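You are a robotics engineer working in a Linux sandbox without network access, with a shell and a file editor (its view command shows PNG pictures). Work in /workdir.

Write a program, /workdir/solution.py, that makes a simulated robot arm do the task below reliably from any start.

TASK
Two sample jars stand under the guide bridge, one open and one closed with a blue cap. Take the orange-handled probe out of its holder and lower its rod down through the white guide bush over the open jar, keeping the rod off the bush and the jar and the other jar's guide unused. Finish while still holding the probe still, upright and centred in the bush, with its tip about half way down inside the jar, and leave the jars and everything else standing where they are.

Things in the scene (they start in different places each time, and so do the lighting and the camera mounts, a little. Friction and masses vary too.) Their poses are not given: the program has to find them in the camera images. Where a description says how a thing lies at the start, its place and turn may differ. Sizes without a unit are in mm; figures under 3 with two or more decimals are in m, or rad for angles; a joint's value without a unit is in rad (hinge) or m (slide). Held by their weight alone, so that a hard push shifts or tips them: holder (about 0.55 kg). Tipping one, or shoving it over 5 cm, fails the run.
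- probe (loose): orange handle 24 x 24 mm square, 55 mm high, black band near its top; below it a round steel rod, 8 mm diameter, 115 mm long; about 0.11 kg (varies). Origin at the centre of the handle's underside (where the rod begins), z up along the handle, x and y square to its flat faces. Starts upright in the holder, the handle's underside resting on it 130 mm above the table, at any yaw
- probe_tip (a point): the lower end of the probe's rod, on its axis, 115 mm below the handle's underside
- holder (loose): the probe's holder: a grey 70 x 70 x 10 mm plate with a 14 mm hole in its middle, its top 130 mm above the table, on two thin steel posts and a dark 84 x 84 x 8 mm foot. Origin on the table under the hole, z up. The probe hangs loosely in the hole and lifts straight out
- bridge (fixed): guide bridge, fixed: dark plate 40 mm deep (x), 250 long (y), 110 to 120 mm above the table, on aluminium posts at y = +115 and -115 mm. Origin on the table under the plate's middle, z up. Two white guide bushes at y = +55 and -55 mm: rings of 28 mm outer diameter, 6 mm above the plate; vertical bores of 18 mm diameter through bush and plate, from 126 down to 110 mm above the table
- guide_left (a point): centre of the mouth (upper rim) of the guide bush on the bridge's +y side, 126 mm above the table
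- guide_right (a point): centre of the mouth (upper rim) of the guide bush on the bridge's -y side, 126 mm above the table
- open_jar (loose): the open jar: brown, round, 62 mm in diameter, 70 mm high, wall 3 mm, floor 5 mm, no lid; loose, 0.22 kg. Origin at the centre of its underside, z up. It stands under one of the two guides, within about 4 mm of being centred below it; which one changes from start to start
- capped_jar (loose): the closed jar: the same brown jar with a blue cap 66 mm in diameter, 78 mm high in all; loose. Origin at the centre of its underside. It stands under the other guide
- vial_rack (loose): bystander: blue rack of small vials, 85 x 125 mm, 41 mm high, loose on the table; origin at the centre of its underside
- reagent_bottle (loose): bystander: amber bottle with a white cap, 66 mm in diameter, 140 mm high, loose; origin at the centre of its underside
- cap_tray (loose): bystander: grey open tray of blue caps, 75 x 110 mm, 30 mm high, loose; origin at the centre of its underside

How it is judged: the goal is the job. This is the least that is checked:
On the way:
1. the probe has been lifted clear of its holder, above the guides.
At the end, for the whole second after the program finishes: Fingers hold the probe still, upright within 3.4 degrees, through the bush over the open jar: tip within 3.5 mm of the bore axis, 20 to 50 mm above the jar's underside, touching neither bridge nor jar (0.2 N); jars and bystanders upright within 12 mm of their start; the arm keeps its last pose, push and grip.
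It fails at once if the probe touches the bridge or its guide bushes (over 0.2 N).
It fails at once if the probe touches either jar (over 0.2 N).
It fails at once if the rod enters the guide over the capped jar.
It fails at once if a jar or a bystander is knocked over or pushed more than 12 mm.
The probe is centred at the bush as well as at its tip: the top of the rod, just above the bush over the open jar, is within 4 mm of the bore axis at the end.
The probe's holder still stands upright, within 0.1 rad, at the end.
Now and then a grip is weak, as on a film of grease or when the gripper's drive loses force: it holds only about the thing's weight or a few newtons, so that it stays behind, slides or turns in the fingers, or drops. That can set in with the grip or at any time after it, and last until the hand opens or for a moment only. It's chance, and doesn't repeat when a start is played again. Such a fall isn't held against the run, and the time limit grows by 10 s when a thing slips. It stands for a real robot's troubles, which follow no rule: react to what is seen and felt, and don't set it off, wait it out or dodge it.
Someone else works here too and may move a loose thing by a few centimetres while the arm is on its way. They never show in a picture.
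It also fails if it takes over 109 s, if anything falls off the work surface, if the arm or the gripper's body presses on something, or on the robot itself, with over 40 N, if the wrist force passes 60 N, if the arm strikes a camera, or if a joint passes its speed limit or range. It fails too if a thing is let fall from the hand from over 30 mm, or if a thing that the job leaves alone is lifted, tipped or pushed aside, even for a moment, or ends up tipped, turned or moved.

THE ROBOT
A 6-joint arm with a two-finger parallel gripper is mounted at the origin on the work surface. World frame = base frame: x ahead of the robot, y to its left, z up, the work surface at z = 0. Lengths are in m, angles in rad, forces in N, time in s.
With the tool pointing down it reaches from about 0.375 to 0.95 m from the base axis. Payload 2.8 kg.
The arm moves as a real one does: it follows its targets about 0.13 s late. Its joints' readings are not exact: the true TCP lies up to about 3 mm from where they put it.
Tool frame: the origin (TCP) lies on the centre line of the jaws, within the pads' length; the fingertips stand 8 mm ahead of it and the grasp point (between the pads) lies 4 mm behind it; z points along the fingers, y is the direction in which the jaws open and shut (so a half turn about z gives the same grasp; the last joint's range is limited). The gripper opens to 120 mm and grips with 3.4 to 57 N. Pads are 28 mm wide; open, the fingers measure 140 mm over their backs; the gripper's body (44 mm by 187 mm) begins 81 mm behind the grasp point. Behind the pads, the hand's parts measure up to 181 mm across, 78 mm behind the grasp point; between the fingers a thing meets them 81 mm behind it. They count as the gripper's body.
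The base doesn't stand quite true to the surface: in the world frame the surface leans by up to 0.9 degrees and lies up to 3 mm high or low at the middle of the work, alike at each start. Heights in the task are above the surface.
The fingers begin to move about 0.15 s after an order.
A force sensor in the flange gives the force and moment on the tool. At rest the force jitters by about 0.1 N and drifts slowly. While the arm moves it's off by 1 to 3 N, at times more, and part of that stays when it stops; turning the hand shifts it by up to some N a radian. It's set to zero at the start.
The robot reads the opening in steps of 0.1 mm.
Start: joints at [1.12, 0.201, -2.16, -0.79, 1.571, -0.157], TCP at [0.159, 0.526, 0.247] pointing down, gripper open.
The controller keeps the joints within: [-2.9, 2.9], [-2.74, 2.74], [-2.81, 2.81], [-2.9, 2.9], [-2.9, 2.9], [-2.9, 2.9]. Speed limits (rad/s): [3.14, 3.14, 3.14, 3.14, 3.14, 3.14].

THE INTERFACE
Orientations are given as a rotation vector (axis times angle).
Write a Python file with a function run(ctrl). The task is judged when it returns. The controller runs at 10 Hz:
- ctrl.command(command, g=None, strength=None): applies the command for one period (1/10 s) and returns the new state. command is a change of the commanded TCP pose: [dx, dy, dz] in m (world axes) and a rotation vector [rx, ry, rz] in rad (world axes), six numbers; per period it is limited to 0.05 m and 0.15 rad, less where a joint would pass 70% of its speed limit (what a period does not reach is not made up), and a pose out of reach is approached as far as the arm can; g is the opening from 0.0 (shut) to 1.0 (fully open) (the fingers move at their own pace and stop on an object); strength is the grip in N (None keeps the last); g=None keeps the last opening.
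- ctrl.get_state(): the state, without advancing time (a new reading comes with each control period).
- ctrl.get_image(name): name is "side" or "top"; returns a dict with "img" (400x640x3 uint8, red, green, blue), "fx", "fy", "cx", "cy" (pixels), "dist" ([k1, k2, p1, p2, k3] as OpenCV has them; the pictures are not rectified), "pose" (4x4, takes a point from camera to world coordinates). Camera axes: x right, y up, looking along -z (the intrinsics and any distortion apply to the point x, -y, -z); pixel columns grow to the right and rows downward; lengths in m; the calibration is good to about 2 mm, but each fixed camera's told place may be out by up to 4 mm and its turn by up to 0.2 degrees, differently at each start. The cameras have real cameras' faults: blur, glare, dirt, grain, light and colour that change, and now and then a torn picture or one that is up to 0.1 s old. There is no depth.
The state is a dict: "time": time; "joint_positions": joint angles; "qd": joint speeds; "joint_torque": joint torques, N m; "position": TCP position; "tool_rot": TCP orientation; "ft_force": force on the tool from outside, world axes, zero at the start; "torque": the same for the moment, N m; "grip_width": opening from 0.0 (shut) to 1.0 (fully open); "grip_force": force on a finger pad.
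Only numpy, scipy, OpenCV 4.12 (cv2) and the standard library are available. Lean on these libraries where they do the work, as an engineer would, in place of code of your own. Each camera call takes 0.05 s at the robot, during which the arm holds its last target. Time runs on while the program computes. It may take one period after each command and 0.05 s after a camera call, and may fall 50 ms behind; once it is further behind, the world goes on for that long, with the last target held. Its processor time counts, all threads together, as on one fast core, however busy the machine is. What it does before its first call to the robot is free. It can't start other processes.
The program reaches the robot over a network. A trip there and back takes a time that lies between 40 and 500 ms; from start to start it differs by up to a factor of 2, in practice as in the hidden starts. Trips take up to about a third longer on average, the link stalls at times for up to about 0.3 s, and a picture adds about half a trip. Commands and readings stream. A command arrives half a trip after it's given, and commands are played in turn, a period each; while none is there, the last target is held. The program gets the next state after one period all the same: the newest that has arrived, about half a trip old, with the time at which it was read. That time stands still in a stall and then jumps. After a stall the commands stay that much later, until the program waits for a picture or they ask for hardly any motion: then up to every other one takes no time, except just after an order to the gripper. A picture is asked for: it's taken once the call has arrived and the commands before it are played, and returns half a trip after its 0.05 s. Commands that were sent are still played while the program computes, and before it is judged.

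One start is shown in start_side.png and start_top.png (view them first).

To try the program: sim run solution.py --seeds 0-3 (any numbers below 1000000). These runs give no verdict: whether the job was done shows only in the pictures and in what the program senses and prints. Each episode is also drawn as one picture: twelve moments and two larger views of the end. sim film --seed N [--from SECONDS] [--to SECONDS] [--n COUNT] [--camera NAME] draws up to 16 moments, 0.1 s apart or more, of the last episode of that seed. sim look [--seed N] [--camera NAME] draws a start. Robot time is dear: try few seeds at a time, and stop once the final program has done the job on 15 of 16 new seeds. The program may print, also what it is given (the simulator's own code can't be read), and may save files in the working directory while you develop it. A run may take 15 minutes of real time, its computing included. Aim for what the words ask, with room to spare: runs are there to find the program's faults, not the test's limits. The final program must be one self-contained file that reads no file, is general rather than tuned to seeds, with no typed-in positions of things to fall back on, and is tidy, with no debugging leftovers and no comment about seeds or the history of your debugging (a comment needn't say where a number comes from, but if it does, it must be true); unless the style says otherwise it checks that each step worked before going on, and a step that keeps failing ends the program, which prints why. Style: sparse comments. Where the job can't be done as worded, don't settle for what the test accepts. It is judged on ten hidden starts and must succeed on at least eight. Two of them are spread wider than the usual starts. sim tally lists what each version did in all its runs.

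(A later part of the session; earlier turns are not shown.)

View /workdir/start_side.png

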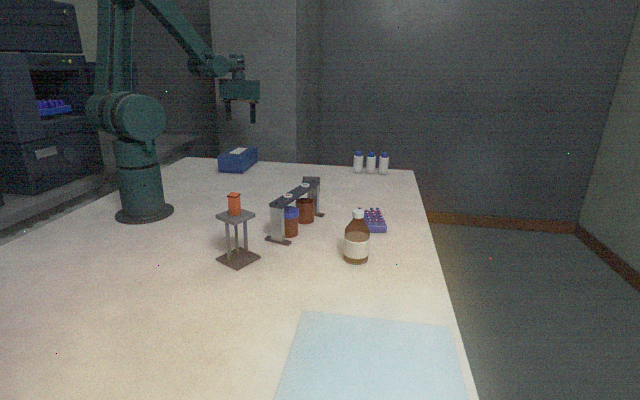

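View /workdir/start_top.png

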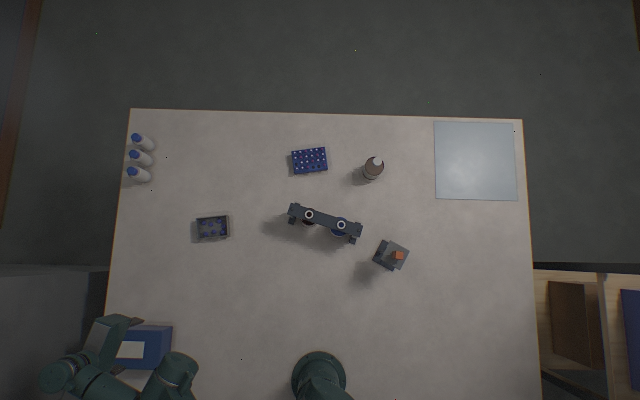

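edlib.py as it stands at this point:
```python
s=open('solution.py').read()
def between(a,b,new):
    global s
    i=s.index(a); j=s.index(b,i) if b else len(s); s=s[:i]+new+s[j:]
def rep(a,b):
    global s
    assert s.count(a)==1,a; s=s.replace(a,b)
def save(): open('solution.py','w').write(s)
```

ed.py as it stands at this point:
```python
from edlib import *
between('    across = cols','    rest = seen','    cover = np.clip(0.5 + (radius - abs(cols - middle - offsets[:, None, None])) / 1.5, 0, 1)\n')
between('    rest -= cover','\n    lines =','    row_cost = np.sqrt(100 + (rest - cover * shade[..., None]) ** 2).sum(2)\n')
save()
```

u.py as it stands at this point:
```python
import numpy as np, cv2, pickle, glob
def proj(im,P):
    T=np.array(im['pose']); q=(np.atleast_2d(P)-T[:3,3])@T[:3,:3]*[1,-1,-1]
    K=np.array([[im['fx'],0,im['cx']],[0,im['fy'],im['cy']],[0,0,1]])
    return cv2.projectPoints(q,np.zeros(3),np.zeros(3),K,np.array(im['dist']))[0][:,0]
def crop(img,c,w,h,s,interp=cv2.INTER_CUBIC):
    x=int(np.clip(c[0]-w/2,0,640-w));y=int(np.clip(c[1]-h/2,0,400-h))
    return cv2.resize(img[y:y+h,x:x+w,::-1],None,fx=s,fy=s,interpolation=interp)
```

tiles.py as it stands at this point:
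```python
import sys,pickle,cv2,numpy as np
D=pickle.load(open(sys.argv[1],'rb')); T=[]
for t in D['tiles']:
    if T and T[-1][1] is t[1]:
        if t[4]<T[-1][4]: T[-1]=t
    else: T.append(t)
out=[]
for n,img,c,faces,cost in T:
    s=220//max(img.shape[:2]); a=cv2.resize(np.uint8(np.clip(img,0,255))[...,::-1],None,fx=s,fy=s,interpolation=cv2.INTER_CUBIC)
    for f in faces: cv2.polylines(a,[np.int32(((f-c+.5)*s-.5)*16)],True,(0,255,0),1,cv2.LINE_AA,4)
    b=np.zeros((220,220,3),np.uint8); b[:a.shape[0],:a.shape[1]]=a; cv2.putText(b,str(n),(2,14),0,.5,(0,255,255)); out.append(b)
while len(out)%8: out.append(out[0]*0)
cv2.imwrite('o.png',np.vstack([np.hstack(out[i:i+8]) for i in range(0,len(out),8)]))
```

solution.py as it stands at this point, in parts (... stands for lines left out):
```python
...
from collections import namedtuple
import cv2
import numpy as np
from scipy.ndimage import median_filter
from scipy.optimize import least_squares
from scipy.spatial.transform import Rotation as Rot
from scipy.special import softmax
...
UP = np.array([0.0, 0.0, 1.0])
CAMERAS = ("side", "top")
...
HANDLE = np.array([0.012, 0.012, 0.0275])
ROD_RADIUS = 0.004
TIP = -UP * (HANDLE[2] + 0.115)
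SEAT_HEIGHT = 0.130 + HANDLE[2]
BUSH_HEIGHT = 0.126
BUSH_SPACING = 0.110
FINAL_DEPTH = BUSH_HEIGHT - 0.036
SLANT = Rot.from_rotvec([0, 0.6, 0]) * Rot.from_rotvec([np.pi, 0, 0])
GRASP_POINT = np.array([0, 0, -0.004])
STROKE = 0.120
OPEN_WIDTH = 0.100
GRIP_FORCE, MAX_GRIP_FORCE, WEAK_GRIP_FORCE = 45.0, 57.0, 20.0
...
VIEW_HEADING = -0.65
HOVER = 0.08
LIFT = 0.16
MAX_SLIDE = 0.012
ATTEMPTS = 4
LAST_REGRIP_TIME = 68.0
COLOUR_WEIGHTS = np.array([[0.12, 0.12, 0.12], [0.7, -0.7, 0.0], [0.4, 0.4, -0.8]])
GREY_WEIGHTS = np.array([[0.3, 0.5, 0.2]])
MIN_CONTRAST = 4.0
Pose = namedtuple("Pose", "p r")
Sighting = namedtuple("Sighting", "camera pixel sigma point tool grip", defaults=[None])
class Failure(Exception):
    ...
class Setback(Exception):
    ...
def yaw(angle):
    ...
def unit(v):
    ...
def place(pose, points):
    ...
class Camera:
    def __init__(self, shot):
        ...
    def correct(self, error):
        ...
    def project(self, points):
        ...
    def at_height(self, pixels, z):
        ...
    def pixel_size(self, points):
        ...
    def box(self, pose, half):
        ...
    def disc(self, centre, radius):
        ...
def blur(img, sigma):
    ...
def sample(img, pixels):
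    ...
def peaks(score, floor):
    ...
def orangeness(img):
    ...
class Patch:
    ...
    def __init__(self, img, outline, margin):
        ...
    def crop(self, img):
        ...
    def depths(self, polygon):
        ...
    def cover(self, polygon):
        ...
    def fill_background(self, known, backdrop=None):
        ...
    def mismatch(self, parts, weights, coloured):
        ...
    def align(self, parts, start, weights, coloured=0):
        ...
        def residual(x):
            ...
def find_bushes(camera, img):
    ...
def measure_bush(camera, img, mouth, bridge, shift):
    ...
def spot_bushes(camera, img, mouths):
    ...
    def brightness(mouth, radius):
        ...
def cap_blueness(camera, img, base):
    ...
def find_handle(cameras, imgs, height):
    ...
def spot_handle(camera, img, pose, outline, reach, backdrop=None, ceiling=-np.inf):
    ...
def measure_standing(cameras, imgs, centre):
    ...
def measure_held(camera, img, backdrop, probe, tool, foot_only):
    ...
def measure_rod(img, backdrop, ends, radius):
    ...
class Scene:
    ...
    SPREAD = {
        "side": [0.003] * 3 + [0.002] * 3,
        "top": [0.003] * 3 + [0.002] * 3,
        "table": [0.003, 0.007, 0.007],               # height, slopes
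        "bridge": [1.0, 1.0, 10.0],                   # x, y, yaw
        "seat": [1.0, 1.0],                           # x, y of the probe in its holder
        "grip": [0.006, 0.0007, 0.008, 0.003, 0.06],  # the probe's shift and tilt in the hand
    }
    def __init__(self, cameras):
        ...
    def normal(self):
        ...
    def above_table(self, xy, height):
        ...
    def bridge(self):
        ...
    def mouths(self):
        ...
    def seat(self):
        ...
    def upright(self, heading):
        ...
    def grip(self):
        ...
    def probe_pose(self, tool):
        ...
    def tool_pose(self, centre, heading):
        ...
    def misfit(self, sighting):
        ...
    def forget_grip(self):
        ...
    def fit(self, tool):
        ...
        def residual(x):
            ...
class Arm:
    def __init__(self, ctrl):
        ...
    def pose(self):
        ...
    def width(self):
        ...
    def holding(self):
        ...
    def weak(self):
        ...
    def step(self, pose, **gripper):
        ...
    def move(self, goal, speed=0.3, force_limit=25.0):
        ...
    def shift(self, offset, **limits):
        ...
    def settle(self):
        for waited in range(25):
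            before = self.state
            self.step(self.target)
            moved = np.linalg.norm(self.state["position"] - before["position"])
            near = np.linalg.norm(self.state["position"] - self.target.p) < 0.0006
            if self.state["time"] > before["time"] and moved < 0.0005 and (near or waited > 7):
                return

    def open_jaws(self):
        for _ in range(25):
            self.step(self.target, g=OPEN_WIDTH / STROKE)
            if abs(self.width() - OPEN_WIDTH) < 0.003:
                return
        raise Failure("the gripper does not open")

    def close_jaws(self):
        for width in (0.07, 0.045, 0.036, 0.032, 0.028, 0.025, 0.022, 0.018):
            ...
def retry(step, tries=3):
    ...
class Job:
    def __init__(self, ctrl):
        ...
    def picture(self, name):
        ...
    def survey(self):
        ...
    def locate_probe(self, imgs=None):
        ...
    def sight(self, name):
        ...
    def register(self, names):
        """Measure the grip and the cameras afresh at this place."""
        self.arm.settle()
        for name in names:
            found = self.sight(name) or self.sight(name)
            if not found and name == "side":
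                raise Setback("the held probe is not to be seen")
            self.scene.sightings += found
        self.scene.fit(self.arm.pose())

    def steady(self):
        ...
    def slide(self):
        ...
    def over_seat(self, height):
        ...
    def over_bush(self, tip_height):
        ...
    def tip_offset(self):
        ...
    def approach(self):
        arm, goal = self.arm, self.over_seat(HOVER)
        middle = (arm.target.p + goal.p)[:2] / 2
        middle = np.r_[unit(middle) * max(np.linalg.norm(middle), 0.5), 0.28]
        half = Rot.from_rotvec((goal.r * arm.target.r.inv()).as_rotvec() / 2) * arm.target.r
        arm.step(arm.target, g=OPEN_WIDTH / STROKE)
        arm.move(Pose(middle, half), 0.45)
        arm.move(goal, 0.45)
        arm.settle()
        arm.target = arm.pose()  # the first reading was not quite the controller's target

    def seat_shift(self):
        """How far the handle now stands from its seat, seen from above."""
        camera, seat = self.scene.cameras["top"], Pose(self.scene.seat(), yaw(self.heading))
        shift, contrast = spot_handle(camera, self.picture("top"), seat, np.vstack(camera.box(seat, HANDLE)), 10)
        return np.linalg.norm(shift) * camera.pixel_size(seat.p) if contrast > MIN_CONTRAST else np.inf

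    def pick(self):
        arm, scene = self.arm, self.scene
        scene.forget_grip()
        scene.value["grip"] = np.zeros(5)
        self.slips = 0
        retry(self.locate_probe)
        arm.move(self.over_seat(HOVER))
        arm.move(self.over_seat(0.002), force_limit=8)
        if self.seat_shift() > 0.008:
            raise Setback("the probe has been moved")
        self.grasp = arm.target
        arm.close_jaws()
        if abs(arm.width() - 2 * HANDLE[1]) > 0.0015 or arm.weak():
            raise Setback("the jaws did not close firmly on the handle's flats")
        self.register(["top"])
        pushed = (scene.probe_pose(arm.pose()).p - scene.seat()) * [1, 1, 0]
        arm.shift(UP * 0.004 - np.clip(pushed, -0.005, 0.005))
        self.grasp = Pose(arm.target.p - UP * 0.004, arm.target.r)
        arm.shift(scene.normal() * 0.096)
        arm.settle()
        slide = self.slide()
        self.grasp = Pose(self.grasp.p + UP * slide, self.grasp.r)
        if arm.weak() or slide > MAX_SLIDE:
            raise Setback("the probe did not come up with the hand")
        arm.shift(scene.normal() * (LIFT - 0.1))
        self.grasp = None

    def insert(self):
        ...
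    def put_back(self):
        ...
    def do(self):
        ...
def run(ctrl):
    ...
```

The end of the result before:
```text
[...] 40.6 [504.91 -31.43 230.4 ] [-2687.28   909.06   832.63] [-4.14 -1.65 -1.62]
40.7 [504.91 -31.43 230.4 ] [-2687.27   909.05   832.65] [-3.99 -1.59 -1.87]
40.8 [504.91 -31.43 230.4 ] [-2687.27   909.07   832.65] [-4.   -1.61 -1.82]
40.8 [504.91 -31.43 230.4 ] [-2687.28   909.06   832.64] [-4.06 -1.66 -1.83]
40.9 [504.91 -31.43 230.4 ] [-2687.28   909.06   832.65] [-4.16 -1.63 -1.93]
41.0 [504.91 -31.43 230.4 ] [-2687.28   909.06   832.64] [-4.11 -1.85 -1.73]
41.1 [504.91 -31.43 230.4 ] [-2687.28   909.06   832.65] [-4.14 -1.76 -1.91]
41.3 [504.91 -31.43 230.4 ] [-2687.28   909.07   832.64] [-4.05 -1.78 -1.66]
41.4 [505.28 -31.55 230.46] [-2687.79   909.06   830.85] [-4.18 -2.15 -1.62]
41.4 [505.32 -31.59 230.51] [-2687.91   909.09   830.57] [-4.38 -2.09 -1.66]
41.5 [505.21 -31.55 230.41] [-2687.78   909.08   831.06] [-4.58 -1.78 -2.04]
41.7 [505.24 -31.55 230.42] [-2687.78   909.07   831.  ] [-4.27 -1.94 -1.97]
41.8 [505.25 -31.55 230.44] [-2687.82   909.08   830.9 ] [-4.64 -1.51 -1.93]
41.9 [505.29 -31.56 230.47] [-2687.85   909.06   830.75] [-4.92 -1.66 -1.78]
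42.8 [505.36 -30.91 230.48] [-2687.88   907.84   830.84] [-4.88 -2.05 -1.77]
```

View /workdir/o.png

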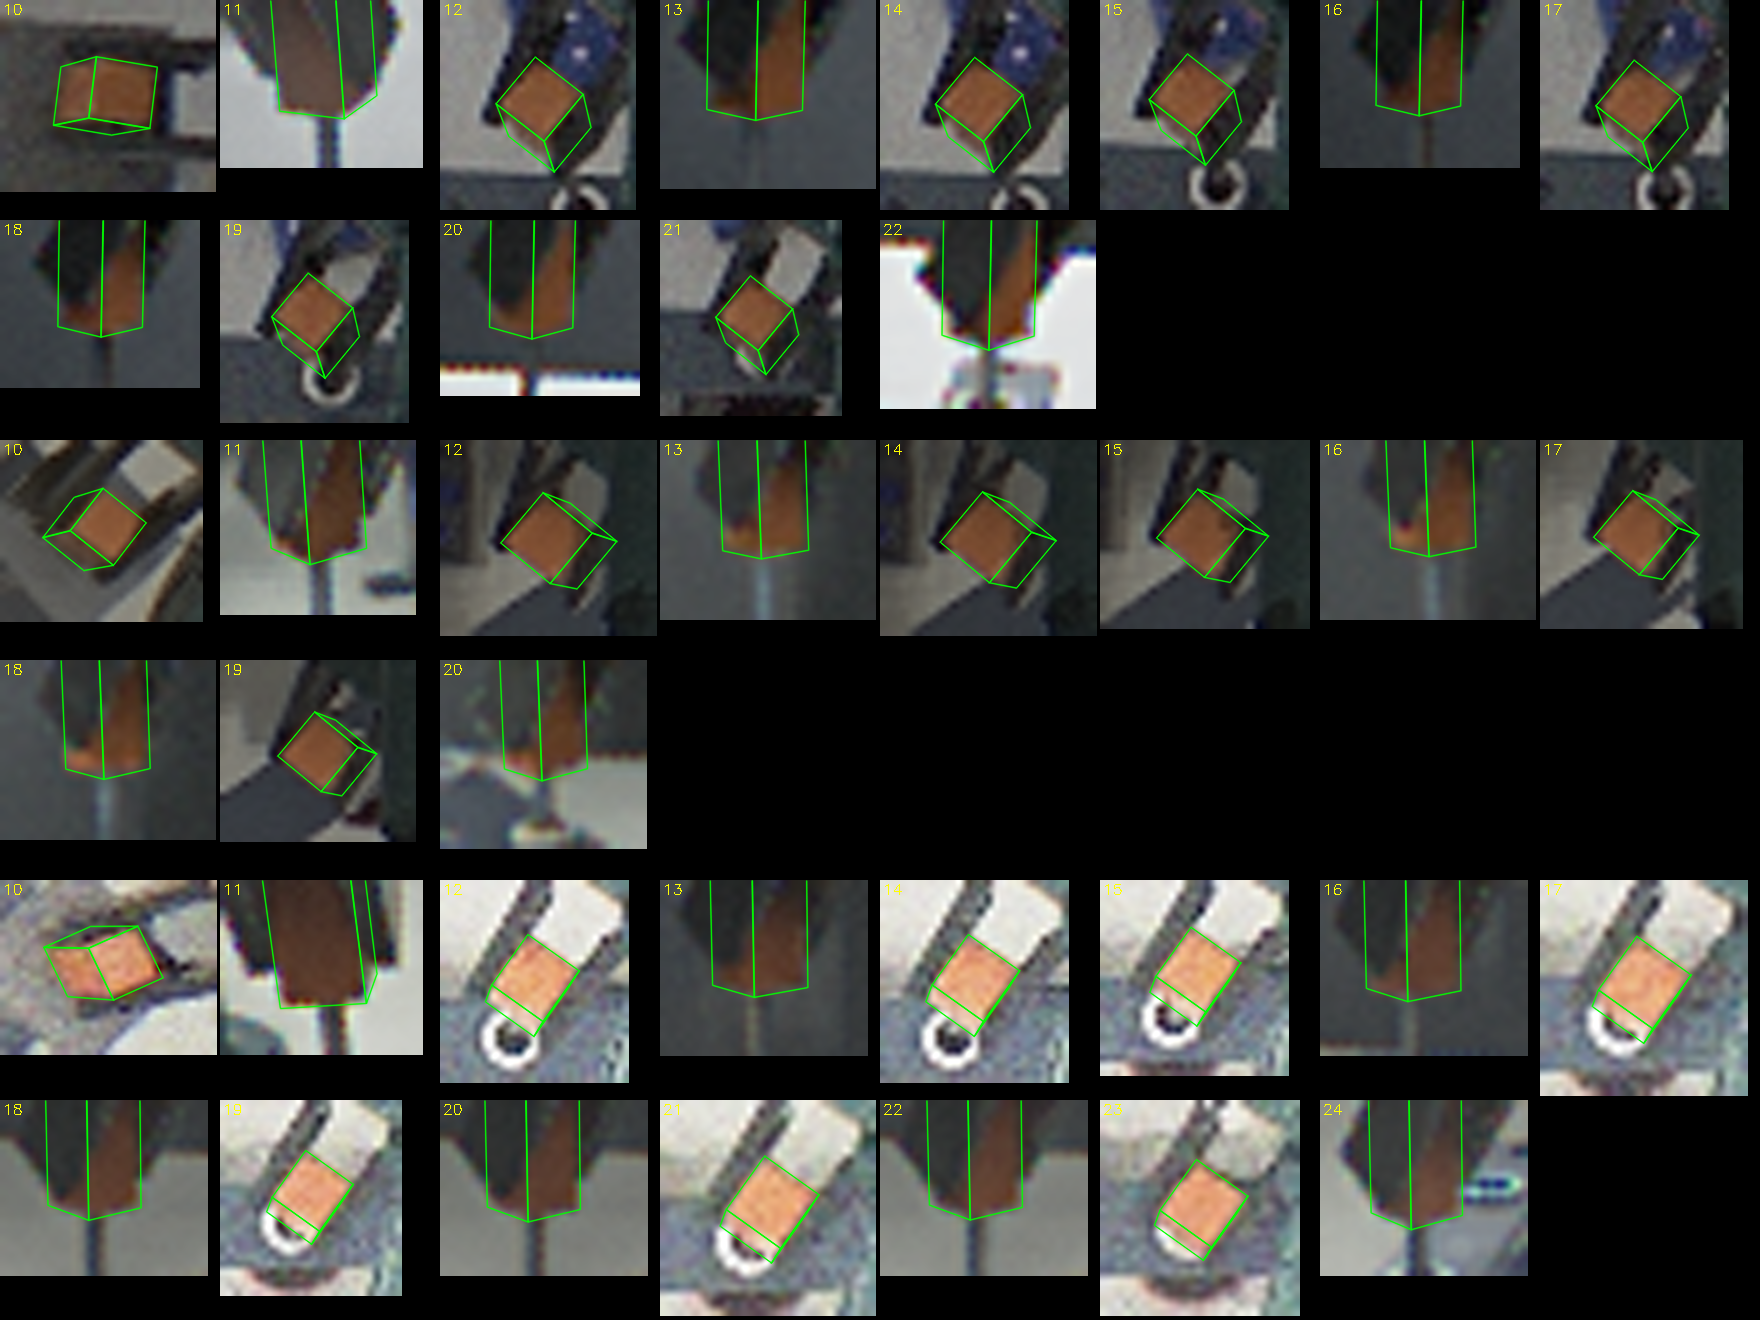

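```bash
cd /workdir; cat > ed.py <<'E'
from edlib import *
rep('''(near or waited > 7):
                return
''','''(near or waited > 7):
                break
        if np.linalg.norm(self.state["position"] - self.target.p) > 0.012:
            self.trim(1.0)
            raise Setback("the arm did not reach its goal")

    def trim(self, share):
        """At rest, bring the pose believed to be commanded in line with the one that is read."""
        pose, target = self.pose(), self.target
        turn = Rot.from_rotvec(share * (pose.r * target.r.inv()).as_rotvec())
        self.target = Pose(target.p + share * (pose.p - target.p), turn * target.r)
''')
between('        half = Rot.from','    def seat_shift','''        facing = arm.target.r.apply([1, 0, 0])
        half_way = (np.arctan2(facing[1], facing[0]) + self.heading) / 2
        arm.step(arm.target, g=OPEN_WIDTH / STROKE)
        arm.move(Pose(middle, yaw(half_way) * SLANT), 0.45)
        arm.move(goal, 0.45)
        arm.settle()

''')
between('    def pick(self)','        self.grasp = arm.target','''    def reach(self):
        """Bring the open jaws around the handle, following it if it is moved meanwhile."""
        arm, scene = self.arm, self.scene
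        for attempt in range(ATTEMPTS):
            before = scene.seat()
            retry(self.locate_probe)
            confirmed = attempt > 0 and np.linalg.norm(scene.seat() - before) < 0.003
            arm.trim(1.0)
            arm.move(self.over_seat(HOVER))
            arm.move(self.over_seat(0.002), force_limit=8)
            arm.settle()
            if confirmed or self.seat_shift() < 0.008:
                return
            arm.shift(UP * HOVER)
            arm.settle()
        raise Failure("the probe does not stay in one place")

    def pick(self):
        arm, scene = self.arm, self.scene
        scene.forget_grip()
        scene.value["grip"] = np.zeros(5)
        self.slips = 0
        self.reach()
''')
rep('''            self.scene.sightings += found
''','''            self.scene.sightings += found
        self.arm.trim(0.4)
''')
rep('< 0.0012:','< 0.0015:')
save()
E
python3 ed.py; cat solution.py hook.py > dev.py; sim run dev.py --seeds 6,7,10-17 > log1; grep -v -E " reg |drawn" log1 | cut -c1-190
```

```text
seed 6: ran (41.36 s, 0.76 s of it while the program computed)
  peaks (forces smoothed over 0.04 s; joint_speed as a share of its limit): {'wrist_N': 2.27, 'joint_speed': 0.26}
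  printed:
    t4.8 seat [ 565.  -334.4  160. ] head -111.3
    t12.2 seat [ 565.  -334.3  159.7] head -108.8
    t31.8 ste F21 tip [-0.0, 0.1, 12.4] grip [-1.0, 0.1, -0.9, 0.0, -12.1]  s(-0.4,-0.0)/0.38 rod+0.0/0.28 rod-0.3/0.52
    t35.7 ste F21 tip [-0.4, -0.7, -35.1] grip [-1.0, 0.1, -0.6, 0.0, -8.9]  s(+0.1,-0.3)/0.42 rod-0.4/0.26
    t39.7 ste F21 tip [0.1, -0.8, -90.3] grip [-1.0, 0.1, -0.6, 0.0, -13.9]  s(-0.8,+0.0)/0.45
    done: the probe is held in the open jar
    blue [0.11, 0.36] {'side': [-0.8, -0.4, 0.4, 0.6, -0.3, 1.9], 'top': [0.0, -0.6, -0.3, 0.7, -0.6, -1.4], 'table': [-0.1, 1.4, -4.5], 'bridge': [459.4, 180.7, 390.8]}
    /workdir/d/r_0.75886.pkl
seed 7: ran (39.95 s, 0.69 s of it while the program computed)
  peaks (forces smoothed over 0.04 s; joint_speed as a share of its limit): {'wrist_N': 1.63, 'joint_speed': 0.26}
  printed:
    t4.8 seat [ 432.7 -295.3  160.4] head -107.4
    t12.4 seat [ 432.8 -295.3  160.2] head -107.8
    t30.5 ste F45 tip [0.3, -0.3, 12.2] grip [-2.9, 0.0, -1.7, 0.0, -13.5]  s(+0.3,+0.2)/0.36 rod-1.0/0.19 rod+0.3/0.18
    t34.2 ste F45 tip [0.0, -0.3, -34.7] grip [-3.0, 0.0, -1.6, 0.0, -14.2]  s(+0.1,-0.4)/0.38 rod-0.1/0.17 rod+0.3/0.20
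    t38.4 ste F45 tip [-0.6, -0.8, -90.3] grip [-3.1, 0.0, -1.5, 0.0, -12.9]  s(+0.3,-0.6)/0.40
    done: the probe is held in the open jar
    blue [0.31, 0.06] {'side': [0.5, -1.0, 0.2, 0.3, 0.3, -0.2], 'top': [-0.6, 0.1, 0.3, 0.0, -0.0, 0.0], 'table': [-0.4, -3.8, -6.6], 'bridge': [649.9, 65.7, -527.5]}
    /workdir/d/r_0.73999.pkl
seed 10: ran (40.97 s, 0.79 s of it while the program computed)
  peaks (forces smoothed over 0.04 s; joint_speed as a share of its limit): {'wrist_N': 1.54, 'joint_speed': 0.25}
  printed:
    t4.8 seat [ 431.4 -317.   160.3] head -125.9
    t12.5 seat [ 431.8 -317.6  160.3] head -129.2
    t31.2 ste F45 tip [0.1, 0.5, 11.5] grip [2.4, 0.1, -0.9, 0.0, -9.4]  s(+0.4,+0.4)/0.42 rod+1.2/0.25 rod-0.2/0.23
    t35.1 ste F45 tip [-0.0, -0.1, -34.3] grip [2.4, 0.1, -0.5, 0.0, -7.2]  s(+0.2,-1.5)/0.42 rod+0.7/0.17 rod-0.6/0.25
    t39.4 ste F45 tip [-0.1, -0.1, -90.2] grip [2.5, 0.1, -0.6, 0.0, -9.0]  s(-0.4,+0.7)/0.45
    done: the probe is held in the open jar
    blue [0.46, 0.13] {'side': [-1.3, -1.0, -1.8, -0.6, -1.2, 0.2], 'top': [-0.4, 0.1, 0.4, -0.3, 0.7, 0.5], 'table': [1.4, -1.7, -3.4], 'bridge': [576.6, 115.3, 91.1]}
    /workdir/d/r_0.77528.pkl
seed 11: ran (44.25 s, 0.91 s of it while the program computed)
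  peaks (forces smoothed over 0.04 s; joint_speed as a share of its limit): {'wrist_N': 1.89, 'joint_speed': 0.25}
  printed:
    t3.4 seat [ 456.9 -181.4  160.8] head -98.2
    t9.8 seat [ 456.9 -181.1  160.9] head -99.6
    starting over: the probe has left the hand
    t20.6 seat [ 457.1 -182.7  161.1] head -97.0
    t35.4 ste F45 tip [-0.3, 0.5, 11.4] grip [-1.3, 0.0, -2.0, 0.0, -7.3]  s(+0.2,+0.5)/0.34 rod+0.7/0.18 rod-0.3/0.17
    t39.3 ste F45 tip [-0.7, -0.4, -35.4] grip [-1.2, 0.0, -2.0, 0.0, -3.4]  s(-0.1,-0.3)/0.36 rod+0.9/0.17 rod-1.3/0.18
    t42.7 ste F45 tip [-0.4, -1.0, -90.0] grip [-1.2, 0.0, -2.0, 0.0, -3.9]  s(+0.2,+0.2)/0.36
    done: the probe is held in the open jar
    blue [0.4, 0.07] {'side': [-1.6, -0.2, -1.0, 0.2, -1.3, 0.9], 'top': [2.0, -0.4, 0.2, 0.2, -0.4, -0.2], 'table': [1.2, -4.8, -6.9], 'bridge': [616.2, 41.0, -843.5]}
    /workdir/d/r_0.76411.pkl
seed 12: ran (33.62 s, 0.75 s of it while the program computed)
  peaks (forces smoothed over 0.04 s; joint_speed as a share of its limit): {'wrist_N': 1.98, 'joint_speed': 0.24}
  printed:
    t3.6 seat [ 457.8 -251.   159.1] head -36.5
    t10.2 seat [ 457.7 -251.   159.3] head -38.5
    t25.4 ste F45 tip [-0.3, 0.4, 11.5] grip [1.0, 0.2, -0.1, -0.0, 3.5]  s(-0.2,-0.1)/0.35 rod+0.6/0.22 rod-0.2/0.18
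    t28.6 ste F45 tip [0.1, -0.6, -34.8] grip [0.9, 0.2, 0.1, 0.0, 0.4]  s(-0.3,-0.4)/0.36 rod-0.2/0.19 rod+0.0/0.18
    t32.1 ste F45 tip [0.1, -0.4, -89.8] grip [0.8, 0.3, 0.3, 0.0, -0.1]  s(-0.3,-0.3)/0.35
    done: the probe is held in the open jar
    blue [0.36, 0.11] {'side': [0.4, -1.6, 0.1, 0.3, -0.9, -1.3], 'top': [-2.4, -0.7, -0.5, -0.4, 1.7, 1.4], 'table': [0.1, -0.4, -5.6], 'bridge': [489.8, 75.7, -128.2]}
    /workdir/d/r_0.74171.pkl
seed 13: ran (35.95 s, 0.72 s of it while the program computed)
  peaks (forces smoothed over 0.04 s; joint_speed as a share of its limit): {'wrist_N': 3.05, 'joint_speed': 0.23}
  printed:
    t3.6 seat [ 646.7 -285.4  159.8] head -57.2
    t10.4 seat [ 646.7 -285.3  160. ] head -56.2
    t27.8 ste F45 tip [0.2, 0.4, 12.4] grip [-0.6, 0.3, 0.2, -0.1, 21.7]  s(-0.3,-0.3)/0.39 rod+0.1/0.41
    t31.0 ste F45 tip [0.5, -0.7, -34.7] grip [-0.7, 0.3, 0.3, -0.0, 17.8]  s(+0.0,-0.1)/0.37 rod+0.1/0.25
    t34.4 ste F45 tip [0.4, -1.0, -89.6] grip [-0.8, 0.2, 0.5, -0.0, 14.4]  s(-0.4,-0.3)/0.40
    done: the probe is held in the open jar
    blue [0.07, 0.3] {'side': [-0.2, -0.4, -0.1, 0.2, -0.6, 0.3], 'top': [-2.4, -2.6, -1.4, -0.4, 1.0, -0.1], 'table': [1.5, 0.2, -4.2], 'bridge': [620.2, 202.9, 105.9]}
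    /workdir/d/r_0.74453.pkl
seed 14: ran (42.44 s, 0.95 s of it while the program computed)
  peaks (forces smoothed over 0.04 s; joint_speed as a share of its limit): {'wrist_N': 3.2, 'joint_speed': 0.25}
  printed:
    t3.8 seat [ 431.  -163.3  159.4] head -64.6
    t10.3 seat [ 431.2 -163.6  160.3] head -64.7
    the probe has shifted in the fingers
    t27.5 ste F45 tip [-2.2, 1.4, 11.1] grip [-4.5, -0.1, -4.2, 0.0, -15.7]  s(-0.3,+0.1)/0.34 rod+0.0/0.19
    the probe has shifted in the fingers
    t31.2 ste F57 tip [0.8, -0.6, 12.6] grip [-1.4, -0.0, -3.6, -0.0, 2.8]  s(-1.5,+0.1)/0.34 rod+3.6/0.39 rod-0.1/0.18
    t33.9 ste F57 tip [0.2, -0.1, 12.5] grip [-2.1, -0.2, -3.6, 0.0, -3.9]  s(-1.6,-0.0)/0.34 rod-0.0/0.17
    t37.3 ste F57 tip [-0.6, -0.2, -35.2] grip [-2.7, -0.1, -3.7, 0.0, -8.5]  s(-0.7,-0.0)/0.35 rod-2.6/0.74 rod+0.4/0.22
    t40.9 ste F57 tip [-0.6, -1.4, -89.7] grip [-2.8, -0.4, -3.7, 0.0, -12.7]  s(-1.1,-0.3)/0.35
    done: the probe is held in the open jar
    blue [0.09, 0.25] {'side': [-0.4, 1.2, 1.3, 1.4, -0.5, 1.1], 'top': [-0.8, -4.2, -0.8, -1.0, -0.0, -1.3], 'table': [-0.7, -9.3, -7.3], 'bridge': [667.0, 148.9, 67.9]}
    /workdir/d/r_0.74943.pkl
seed 15: ran (39.92 s, 0.75 s of it while the program computed)
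  peaks (forces smoothed over 0.04 s; joint_speed as a share of its limit): {'wrist_N': 3.18, 'joint_speed': 0.23}
  printed:
    t4.9 seat [ 516.1 -291.4  159.4] head -52.5
    t12.3 seat [ 515.9 -291.1  159.3] head -52.6
    t30.0 ste F45 tip [-0.2, 0.8, 11.8] grip [0.7, 0.2, -0.9, -0.1, 18.3]  s(-0.2,+0.1)/0.35 rod+0.7/0.23 rod-0.2/0.18
    t34.0 ste F45 tip [0.1, -0.8, -34.9] grip [0.5, 0.3, -0.5, -0.0, 14.3]  s(-0.5,-0.6)/0.36 rod-0.6/0.16 rod+0.1/0.17
    t38.3 ste F45 tip [-0.2, -0.7, -90.5] grip [0.5, 0.3, -0.6, -0.0, 12.3]  s(-0.2,+0.3)/0.36
    done: the probe is held in the open jar
    blue [0.27, 0.08] {'side': [-0.2, 0.4, 0.1, 0.6, -0.4, 2.1], 'top': [-1.2, -1.8, -0.0, -0.6, 0.0, -1.7], 'table': [-0.2, -1.0, -6.2], 'bridge': [467.9, 102.9, -366.1]}
    /workdir/d/r_0.75293.pkl
seed 16: ran (38.29 s, 0.68 s of it while the program computed)
  peaks (forces smoothed over 0.04 s; joint_speed as a share of its limit): {'wrist_N': 3.57, 'joint_speed': 0.23}
  printed:
    t4.3 seat [ 685.7 -186.8  158.8] head -38.8
    t11.3 seat [ 686.  -186.6  158.9] head -36.7
    t29.0 ste F45 tip [0.1, 0.2, 12.0] grip [-1.0, 0.1, -0.5, -0.0, 6.4]  s(+0.6,+0.3)/0.37 rod-0.4/0.17 rod-0.1/0.17
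    t33.0 ste F45 tip [0.0, -0.3, -35.2] grip [-1.2, 0.1, -0.3, -0.0, 5.1]  s(-0.2,-0.3)/0.37 rod-0.3/0.18 rod+0.1/0.18
    t36.8 ste F45 tip [-0.3, -0.5, -90.5] grip [-1.4, 0.1, -0.2, -0.0, 3.5]  s(-0.0,-0.4)/0.38
    done: the probe is held in the open jar
    blue [0.42, 0.09] {'side': [-0.3, -0.8, 0.8, 1.1, -0.3, -1.3], 'top': [0.4, 1.0, -0.3, 0.2, -0.8, 1.9], 'table': [-0.5, -0.9, -6.5], 'bridge': [676.8, 129.3, -197.0]}
    /workdir/d/r_0.77520.pkl
seed 17: ran (32.62 s, 0.77 s of it while the program computed)
  peaks (forces smoothed over 0.04 s; joint_speed as a share of its limit): {'wrist_N': 2.9, 'joint_speed': 0.25}
  printed:
    t3.2 seat [ 592.6 -272.4  158. ] head -120.2
    t9.9 seat [ 592.4 -272.5  158.1] head -120.3
    t24.6 ste F45 tip [0.1, -0.1, 12.0] grip [0.2, 0.3, -2.8, 0.1, -23.0]  s(+0.4,+0.2)/0.37 rod-0.3/0.20 rod+0.1/0.17
    t27.8 ste F45 tip [0.2, -0.8, -34.5] grip [0.1, 0.3, -2.5, 0.1, -25.3]  s(+0.4,-0.6)/0.37 rod-0.2/0.16 rod+0.3/0.18
    t31.1 ste F45 tip [-0.0, -0.9, -89.4] grip [-0.2, 0.3, -2.0, 0.1, -27.3]  s(-0.6,-1.5)/0.37
    done: the probe is held in the open jar
    blue [0.46, 0.11] {'side': [-1.6, -1.3, 0.8, 0.6, 0.0, 0.5], 'top': [0.1, -2.7, 0.2, -0.7, -0.2, 0.4], 'table': [-0.6, -0.7, -5.4], 'bridge': [621.8, 72.6, 20.9]}
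    /workdir/d/r_0.75432.pkl
10 run
```

```bash
cd /workdir; awk '/^seed (6|11|14): /{p=1} /r_0/{p=0} p' log1 | cut -c1-220; python3 -c "
from u import *
np.set_printoptions(precision=2,suppress=True)
for f in glob.glob('d/r_*'):
  D=pickle.load(open(f,'rb')); l=None; t=''
  for s in D['states']:
    k=(round(s['grip_force']))
    if k!=l and s['time']>12: t+=' %.1f:F%.1f/w%.1f'%(s['time'],s['grip_force'],s['grip_width']*120)
    l=k
  print(f,t[:300])
rows=[]
for f in '0.74943 0.75886 0.74453'.split():
  D=pickle.load(open('d/r_%s.pkl'%f,'rb'))
  r=[crop(r['img'],proj(r,s['position']-[0,0,.07])[0],36,80,6) for n,r,s in D['imgs'][10:] if n=='side']
  rows.append(np.hstack(r+[r[0]*0]*(9-len(r))))
cv2.imwrite('side.png',np.vstack(rows))
"; python3 tiles.py d/r_0.74943.pkl
```

View /workdir/side.png

View /workdir/o.png

```text
seed 6: ran (41.36 s, 0.76 s of it while the program computed)
  peaks (forces smoothed over 0.04 s; joint_speed as a share of its limit): {'wrist_N': 2.27, 'joint_speed': 0.26}
  printed:
    t4.8 seat [ 565.  -334.4  160. ] head -111.3
    t12.2 seat [ 565.  -334.3  159.7] head -108.8
    seat_shift 3.2; t18.1 reg F21 tip [127.7, -566.5, -105.3] grip [-1.2, 0.1, 1.3, 0.0, 0.0]  t(+0.0,-0.0)/0.18
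    slide 2.3; t28.3 reg F21 tip [1.8, 1.1, 37.3] grip [-1.1, 0.1, -1.2, 0.0, -13.4]  t(-0.0,+0.1)/0.18 s(-0.3,+0.1)/0.40 rod+1.1/0.35 rod-0.9/0.73 t(+0.0,+0.0)/0.18
    t30.8 reg F21 tip [0.4, -0.2, 12.4] grip [-1.0, 0.1, -1.0, 0.0, -15.3]  t(+0.8,+0.1)/0.17
    t31.8 ste F21 tip [-0.0, 0.1, 12.4] grip [-1.0, 0.1, -0.9, 0.0, -12.1]  s(-0.4,-0.0)/0.38 rod+0.0/0.28 rod-0.3/0.52
    t34.9 reg F21 tip [0.6, -1.2, -34.7] grip [-1.0, 0.1, -0.8, 0.0, -15.3]  t(+0.6,+0.4)/0.17
    t35.7 ste F21 tip [-0.4, -0.7, -35.1] grip [-1.0, 0.1, -0.6, 0.0, -8.9]  s(+0.1,-0.3)/0.42 rod-0.4/0.26
    t38.9 reg F21 tip [0.3, -0.6, -89.8] grip [-1.0, 0.1, -0.6, 0.0, -12.9]  t(+0.4,+0.5)/0.17
    t39.7 ste F21 tip [0.1, -0.8, -90.3] grip [-1.0, 0.1, -0.6, 0.0, -13.9]  s(-0.8,+0.0)/0.45
    done: the probe is held in the open jar
    blue [0.11, 0.36] {'side': [-0.8, -0.4, 0.4, 0.6, -0.3, 1.9], 'top': [0.0, -0.6, -0.3, 0.7, -0.6, -1.4], 'table': [-0.1, 1.4, -4.5], 'bridge': [459.4, 180.7, 390.8]}
seed 11: ran (44.25 s, 0.91 s of it while the program computed)
  peaks (forces smoothed over 0.04 s; joint_speed as a share of its limit): {'wrist_N': 1.89, 'joint_speed': 0.25}
  printed:
    t3.4 seat [ 456.9 -181.4  160.8] head -98.2
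    t9.8 seat [ 456.9 -181.1  160.9] head -99.6
    seat_shift 3.2; t14.1 reg F5 tip [-120.0, -186.7, -108.0] grip [-0.4, -0.0, -0.7, 0.0, 0.0]  t(-0.0,+0.0)/0.20
    starting over: the probe has left the hand
    t20.6 seat [ 457.1 -182.7  161.1] head -97.0
    seat_shift 3.2; t25.1 reg F45 tip [-119.6, -187.2, -106.0] grip [-1.8, 0.2, 1.3, 0.0, 0.0]  t(-0.0,-0.2)/0.21
    slide 2.1; t32.4 reg F45 tip [2.1, -0.9, 37.4] grip [-1.6, 0.0, -1.4, 0.0, -13.6]  t(-0.1,+0.1)/0.16 s(+0.5,-0.1)/0.35 rod+0.0/0.17 rod+0.0/0.17 t(+0.1,+0.0)/0.16
    t34.6 reg F45 tip [0.1, -0.1, 12.1] grip [-1.5, 0.0, -1.3, 0.0, -13.8]  t(+0.3,+0.0)/0.16
    t35.4 ste F45 tip [-0.3, 0.5, 11.4] grip [-1.3, 0.0, -2.0, 0.0, -7.3]  s(+0.2,+0.5)/0.34 rod+0.7/0.18 rod-0.3/0.17
    t38.1 reg F45 tip [-0.1, -0.6, -34.9] grip [-1.3, 0.0, -2.0, 0.0, -7.8]  t(+0.2,+0.2)/0.16
    t39.3 ste F45 tip [-0.7, -0.4, -35.4] grip [-1.2, 0.0, -2.0, 0.0, -3.4]  s(-0.1,-0.3)/0.36 rod+0.9/0.17 rod-1.3/0.18
    t42.1 reg F45 tip [-0.4, -1.0, -89.9] grip [-1.2, 0.0, -1.9, 0.0, -4.4]  t(+0.4,+0.3)/0.16
    t42.7 ste F45 tip [-0.4, -1.0, -90.0] grip [-1.2, 0.0, -2.0, 0.0, -3.9]  s(+0.2,+0.2)/0.36
    done: the probe is held in the open jar
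    blue [0.4, 0.07] {'side': [-1.6, -0.2, -1.0, 0.2, -1.3, 0.9], 'top': [2.0, -0.4, 0.2, 0.2, -0.4, -0.2], 'table': [1.2, -4.8, -6.9], 'bridge': [616.2, 41.0, -843.5]}
seed 14: ran (42.44 s, 0.95 s of it while the program computed)
  peaks (forces smoothed over 0.04 s; joint_speed as a share of its limit): {'wrist_N': 3.2, 'joint_speed': 0.25}
  printed:
    t3.8 seat [ 431.  -163.3  159.4] head -64.6
    t10.3 seat [ 431.2 -163.6  160.3] head -64.7
    seat_shift 0.0; t15.0 reg F45 tip [-237.7, -370.8, -104.2] grip [-1.6, -0.1, 0.2, 0.0, 0.0]  t(+0.0,+0.1)/0.21
    slide 2.6; t23.8 reg F45 tip [4.7, 3.0, 35.5] grip [-3.1, 0.3, -3.1, 0.1, -24.6]  t(-0.3,+0.0)/0.25 s(-0.5,-0.0)/0.34 rod+2.4/0.28 rod-0.3/0.24 t(+0.1,+0.3)/0.25
    t26.1 reg F45 tip [0.2, 0.1, 12.4] grip [-3.0, 0.3, -2.9, 0.1, -23.7]  t(+0.1,-0.2)/0.22
    the probe has shifted in the fingers
    t27.5 ste F45 tip [-2.2, 1.4, 11.1] grip [-4.5, -0.1, -4.2, 0.0, -15.7]  s(-0.3,+0.1)/0.34 rod+0.0/0.19
    t29.8 reg F57 tip [0.2, -0.4, 12.2] grip [-2.6, -0.1, -3.5, 0.0, -2.6]  t(-0.0,-0.3)/0.22
    the probe has shifted in the fingers
    t31.2 ste F57 tip [0.8, -0.6, 12.6] grip [-1.4, -0.0, -3.6, -0.0, 2.8]  s(-1.5,+0.1)/0.34 rod+3.6/0.39 rod-0.1/0.18
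    t33.2 reg F57 tip [0.2, 0.2, 12.4] grip [-1.8, -0.1, -3.8, -0.0, -0.5]  t(+0.0,+0.1)/0.24
    t33.9 ste F57 tip [0.2, -0.1, 12.5] grip [-2.1, -0.2, -3.6, 0.0, -3.9]  s(-1.6,-0.0)/0.34 rod-0.0/0.17
    t36.5 reg F57 tip [-0.2, 0.0, -34.8] grip [-2.6, -0.1, -3.7, 0.0, -6.4]  t(-0.4,+0.3)/0.23
    t37.3 ste F57 tip [-0.6, -0.2, -35.2] grip [-2.7, -0.1, -3.7, 0.0, -8.5]  s(-0.7,-0.0)/0.35 rod-2.6/0.74 rod+0.4/0.22
    t40.2 reg F57 tip [-0.6, -1.2, -89.9] grip [-2.7, -0.3, -3.8, 0.0, -10.9]  t(+0.6,+0.5)/0.22
    t40.9 ste F57 tip [-0.6, -1.4, -89.7] grip [-2.8, -0.4, -3.7, 0.0, -12.7]  s(-1.1,-0.3)/0.35
    done: the probe is held in the open jar
    blue [0.09, 0.25] {'side': [-0.4, 1.2, 1.3, 1.4, -0.5, 1.1], 'top': [-0.8, -4.2, -0.8, -1.0, -0.0, -1.3], 'table': [-0.7, -9.3, -7.3], 'bridge': [667.0, 148.9, 67.9]}
d/r_0.75886.pkl  16.5:F28.4/w24.0 16.6:F44.8/w23.9 16.7:F25.1/w23.9 16.8:F20.9/w23.9
d/r_0.75293.pkl  16.5:F10.0/w24.0 16.6:F44.9/w23.8
d/r_0.77520.pkl  15.4:F45.0/w23.9
d/r_0.77145.pkl  15.9:F10.0/w24.0 16.0:F44.9/w23.8
d/r_0.77528.pkl  16.8:F0.7/w25.5 16.9:F44.9/w24.4
d/r_0.76411.pkl  13.4:F45.0/w23.8 14.2:F5.4/w24.0 15.4:F0.0/w12.1 24.2:F9.0/w24.1 24.4:F45.1/w23.9
d/r_0.75327.pkl  13.9:F0.6/w29.5 14.1:F1.6/w24.5 14.2:F44.9/w23.8
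d/r_0.74171.pkl  13.8:F45.0/w23.8 14.7:F8.4/w23.9 14.9:F45.0/w23.8
d/r_0.73999.pkl  16.7:F10.0/w24.0 16.8:F45.0/w23.8
d/r_0.74453.pkl  14.4:F44.9/w23.8
d/r_0.77320.pkl  13.1:F44.9/w23.8
d/r_0.74943.pkl  14.2:F45.0/w23.8 27.9:F57.0/w23.8
d/r_0.75432.pkl  13.4:F0.9/w24.6 13.6:F44.8/w23.8
```

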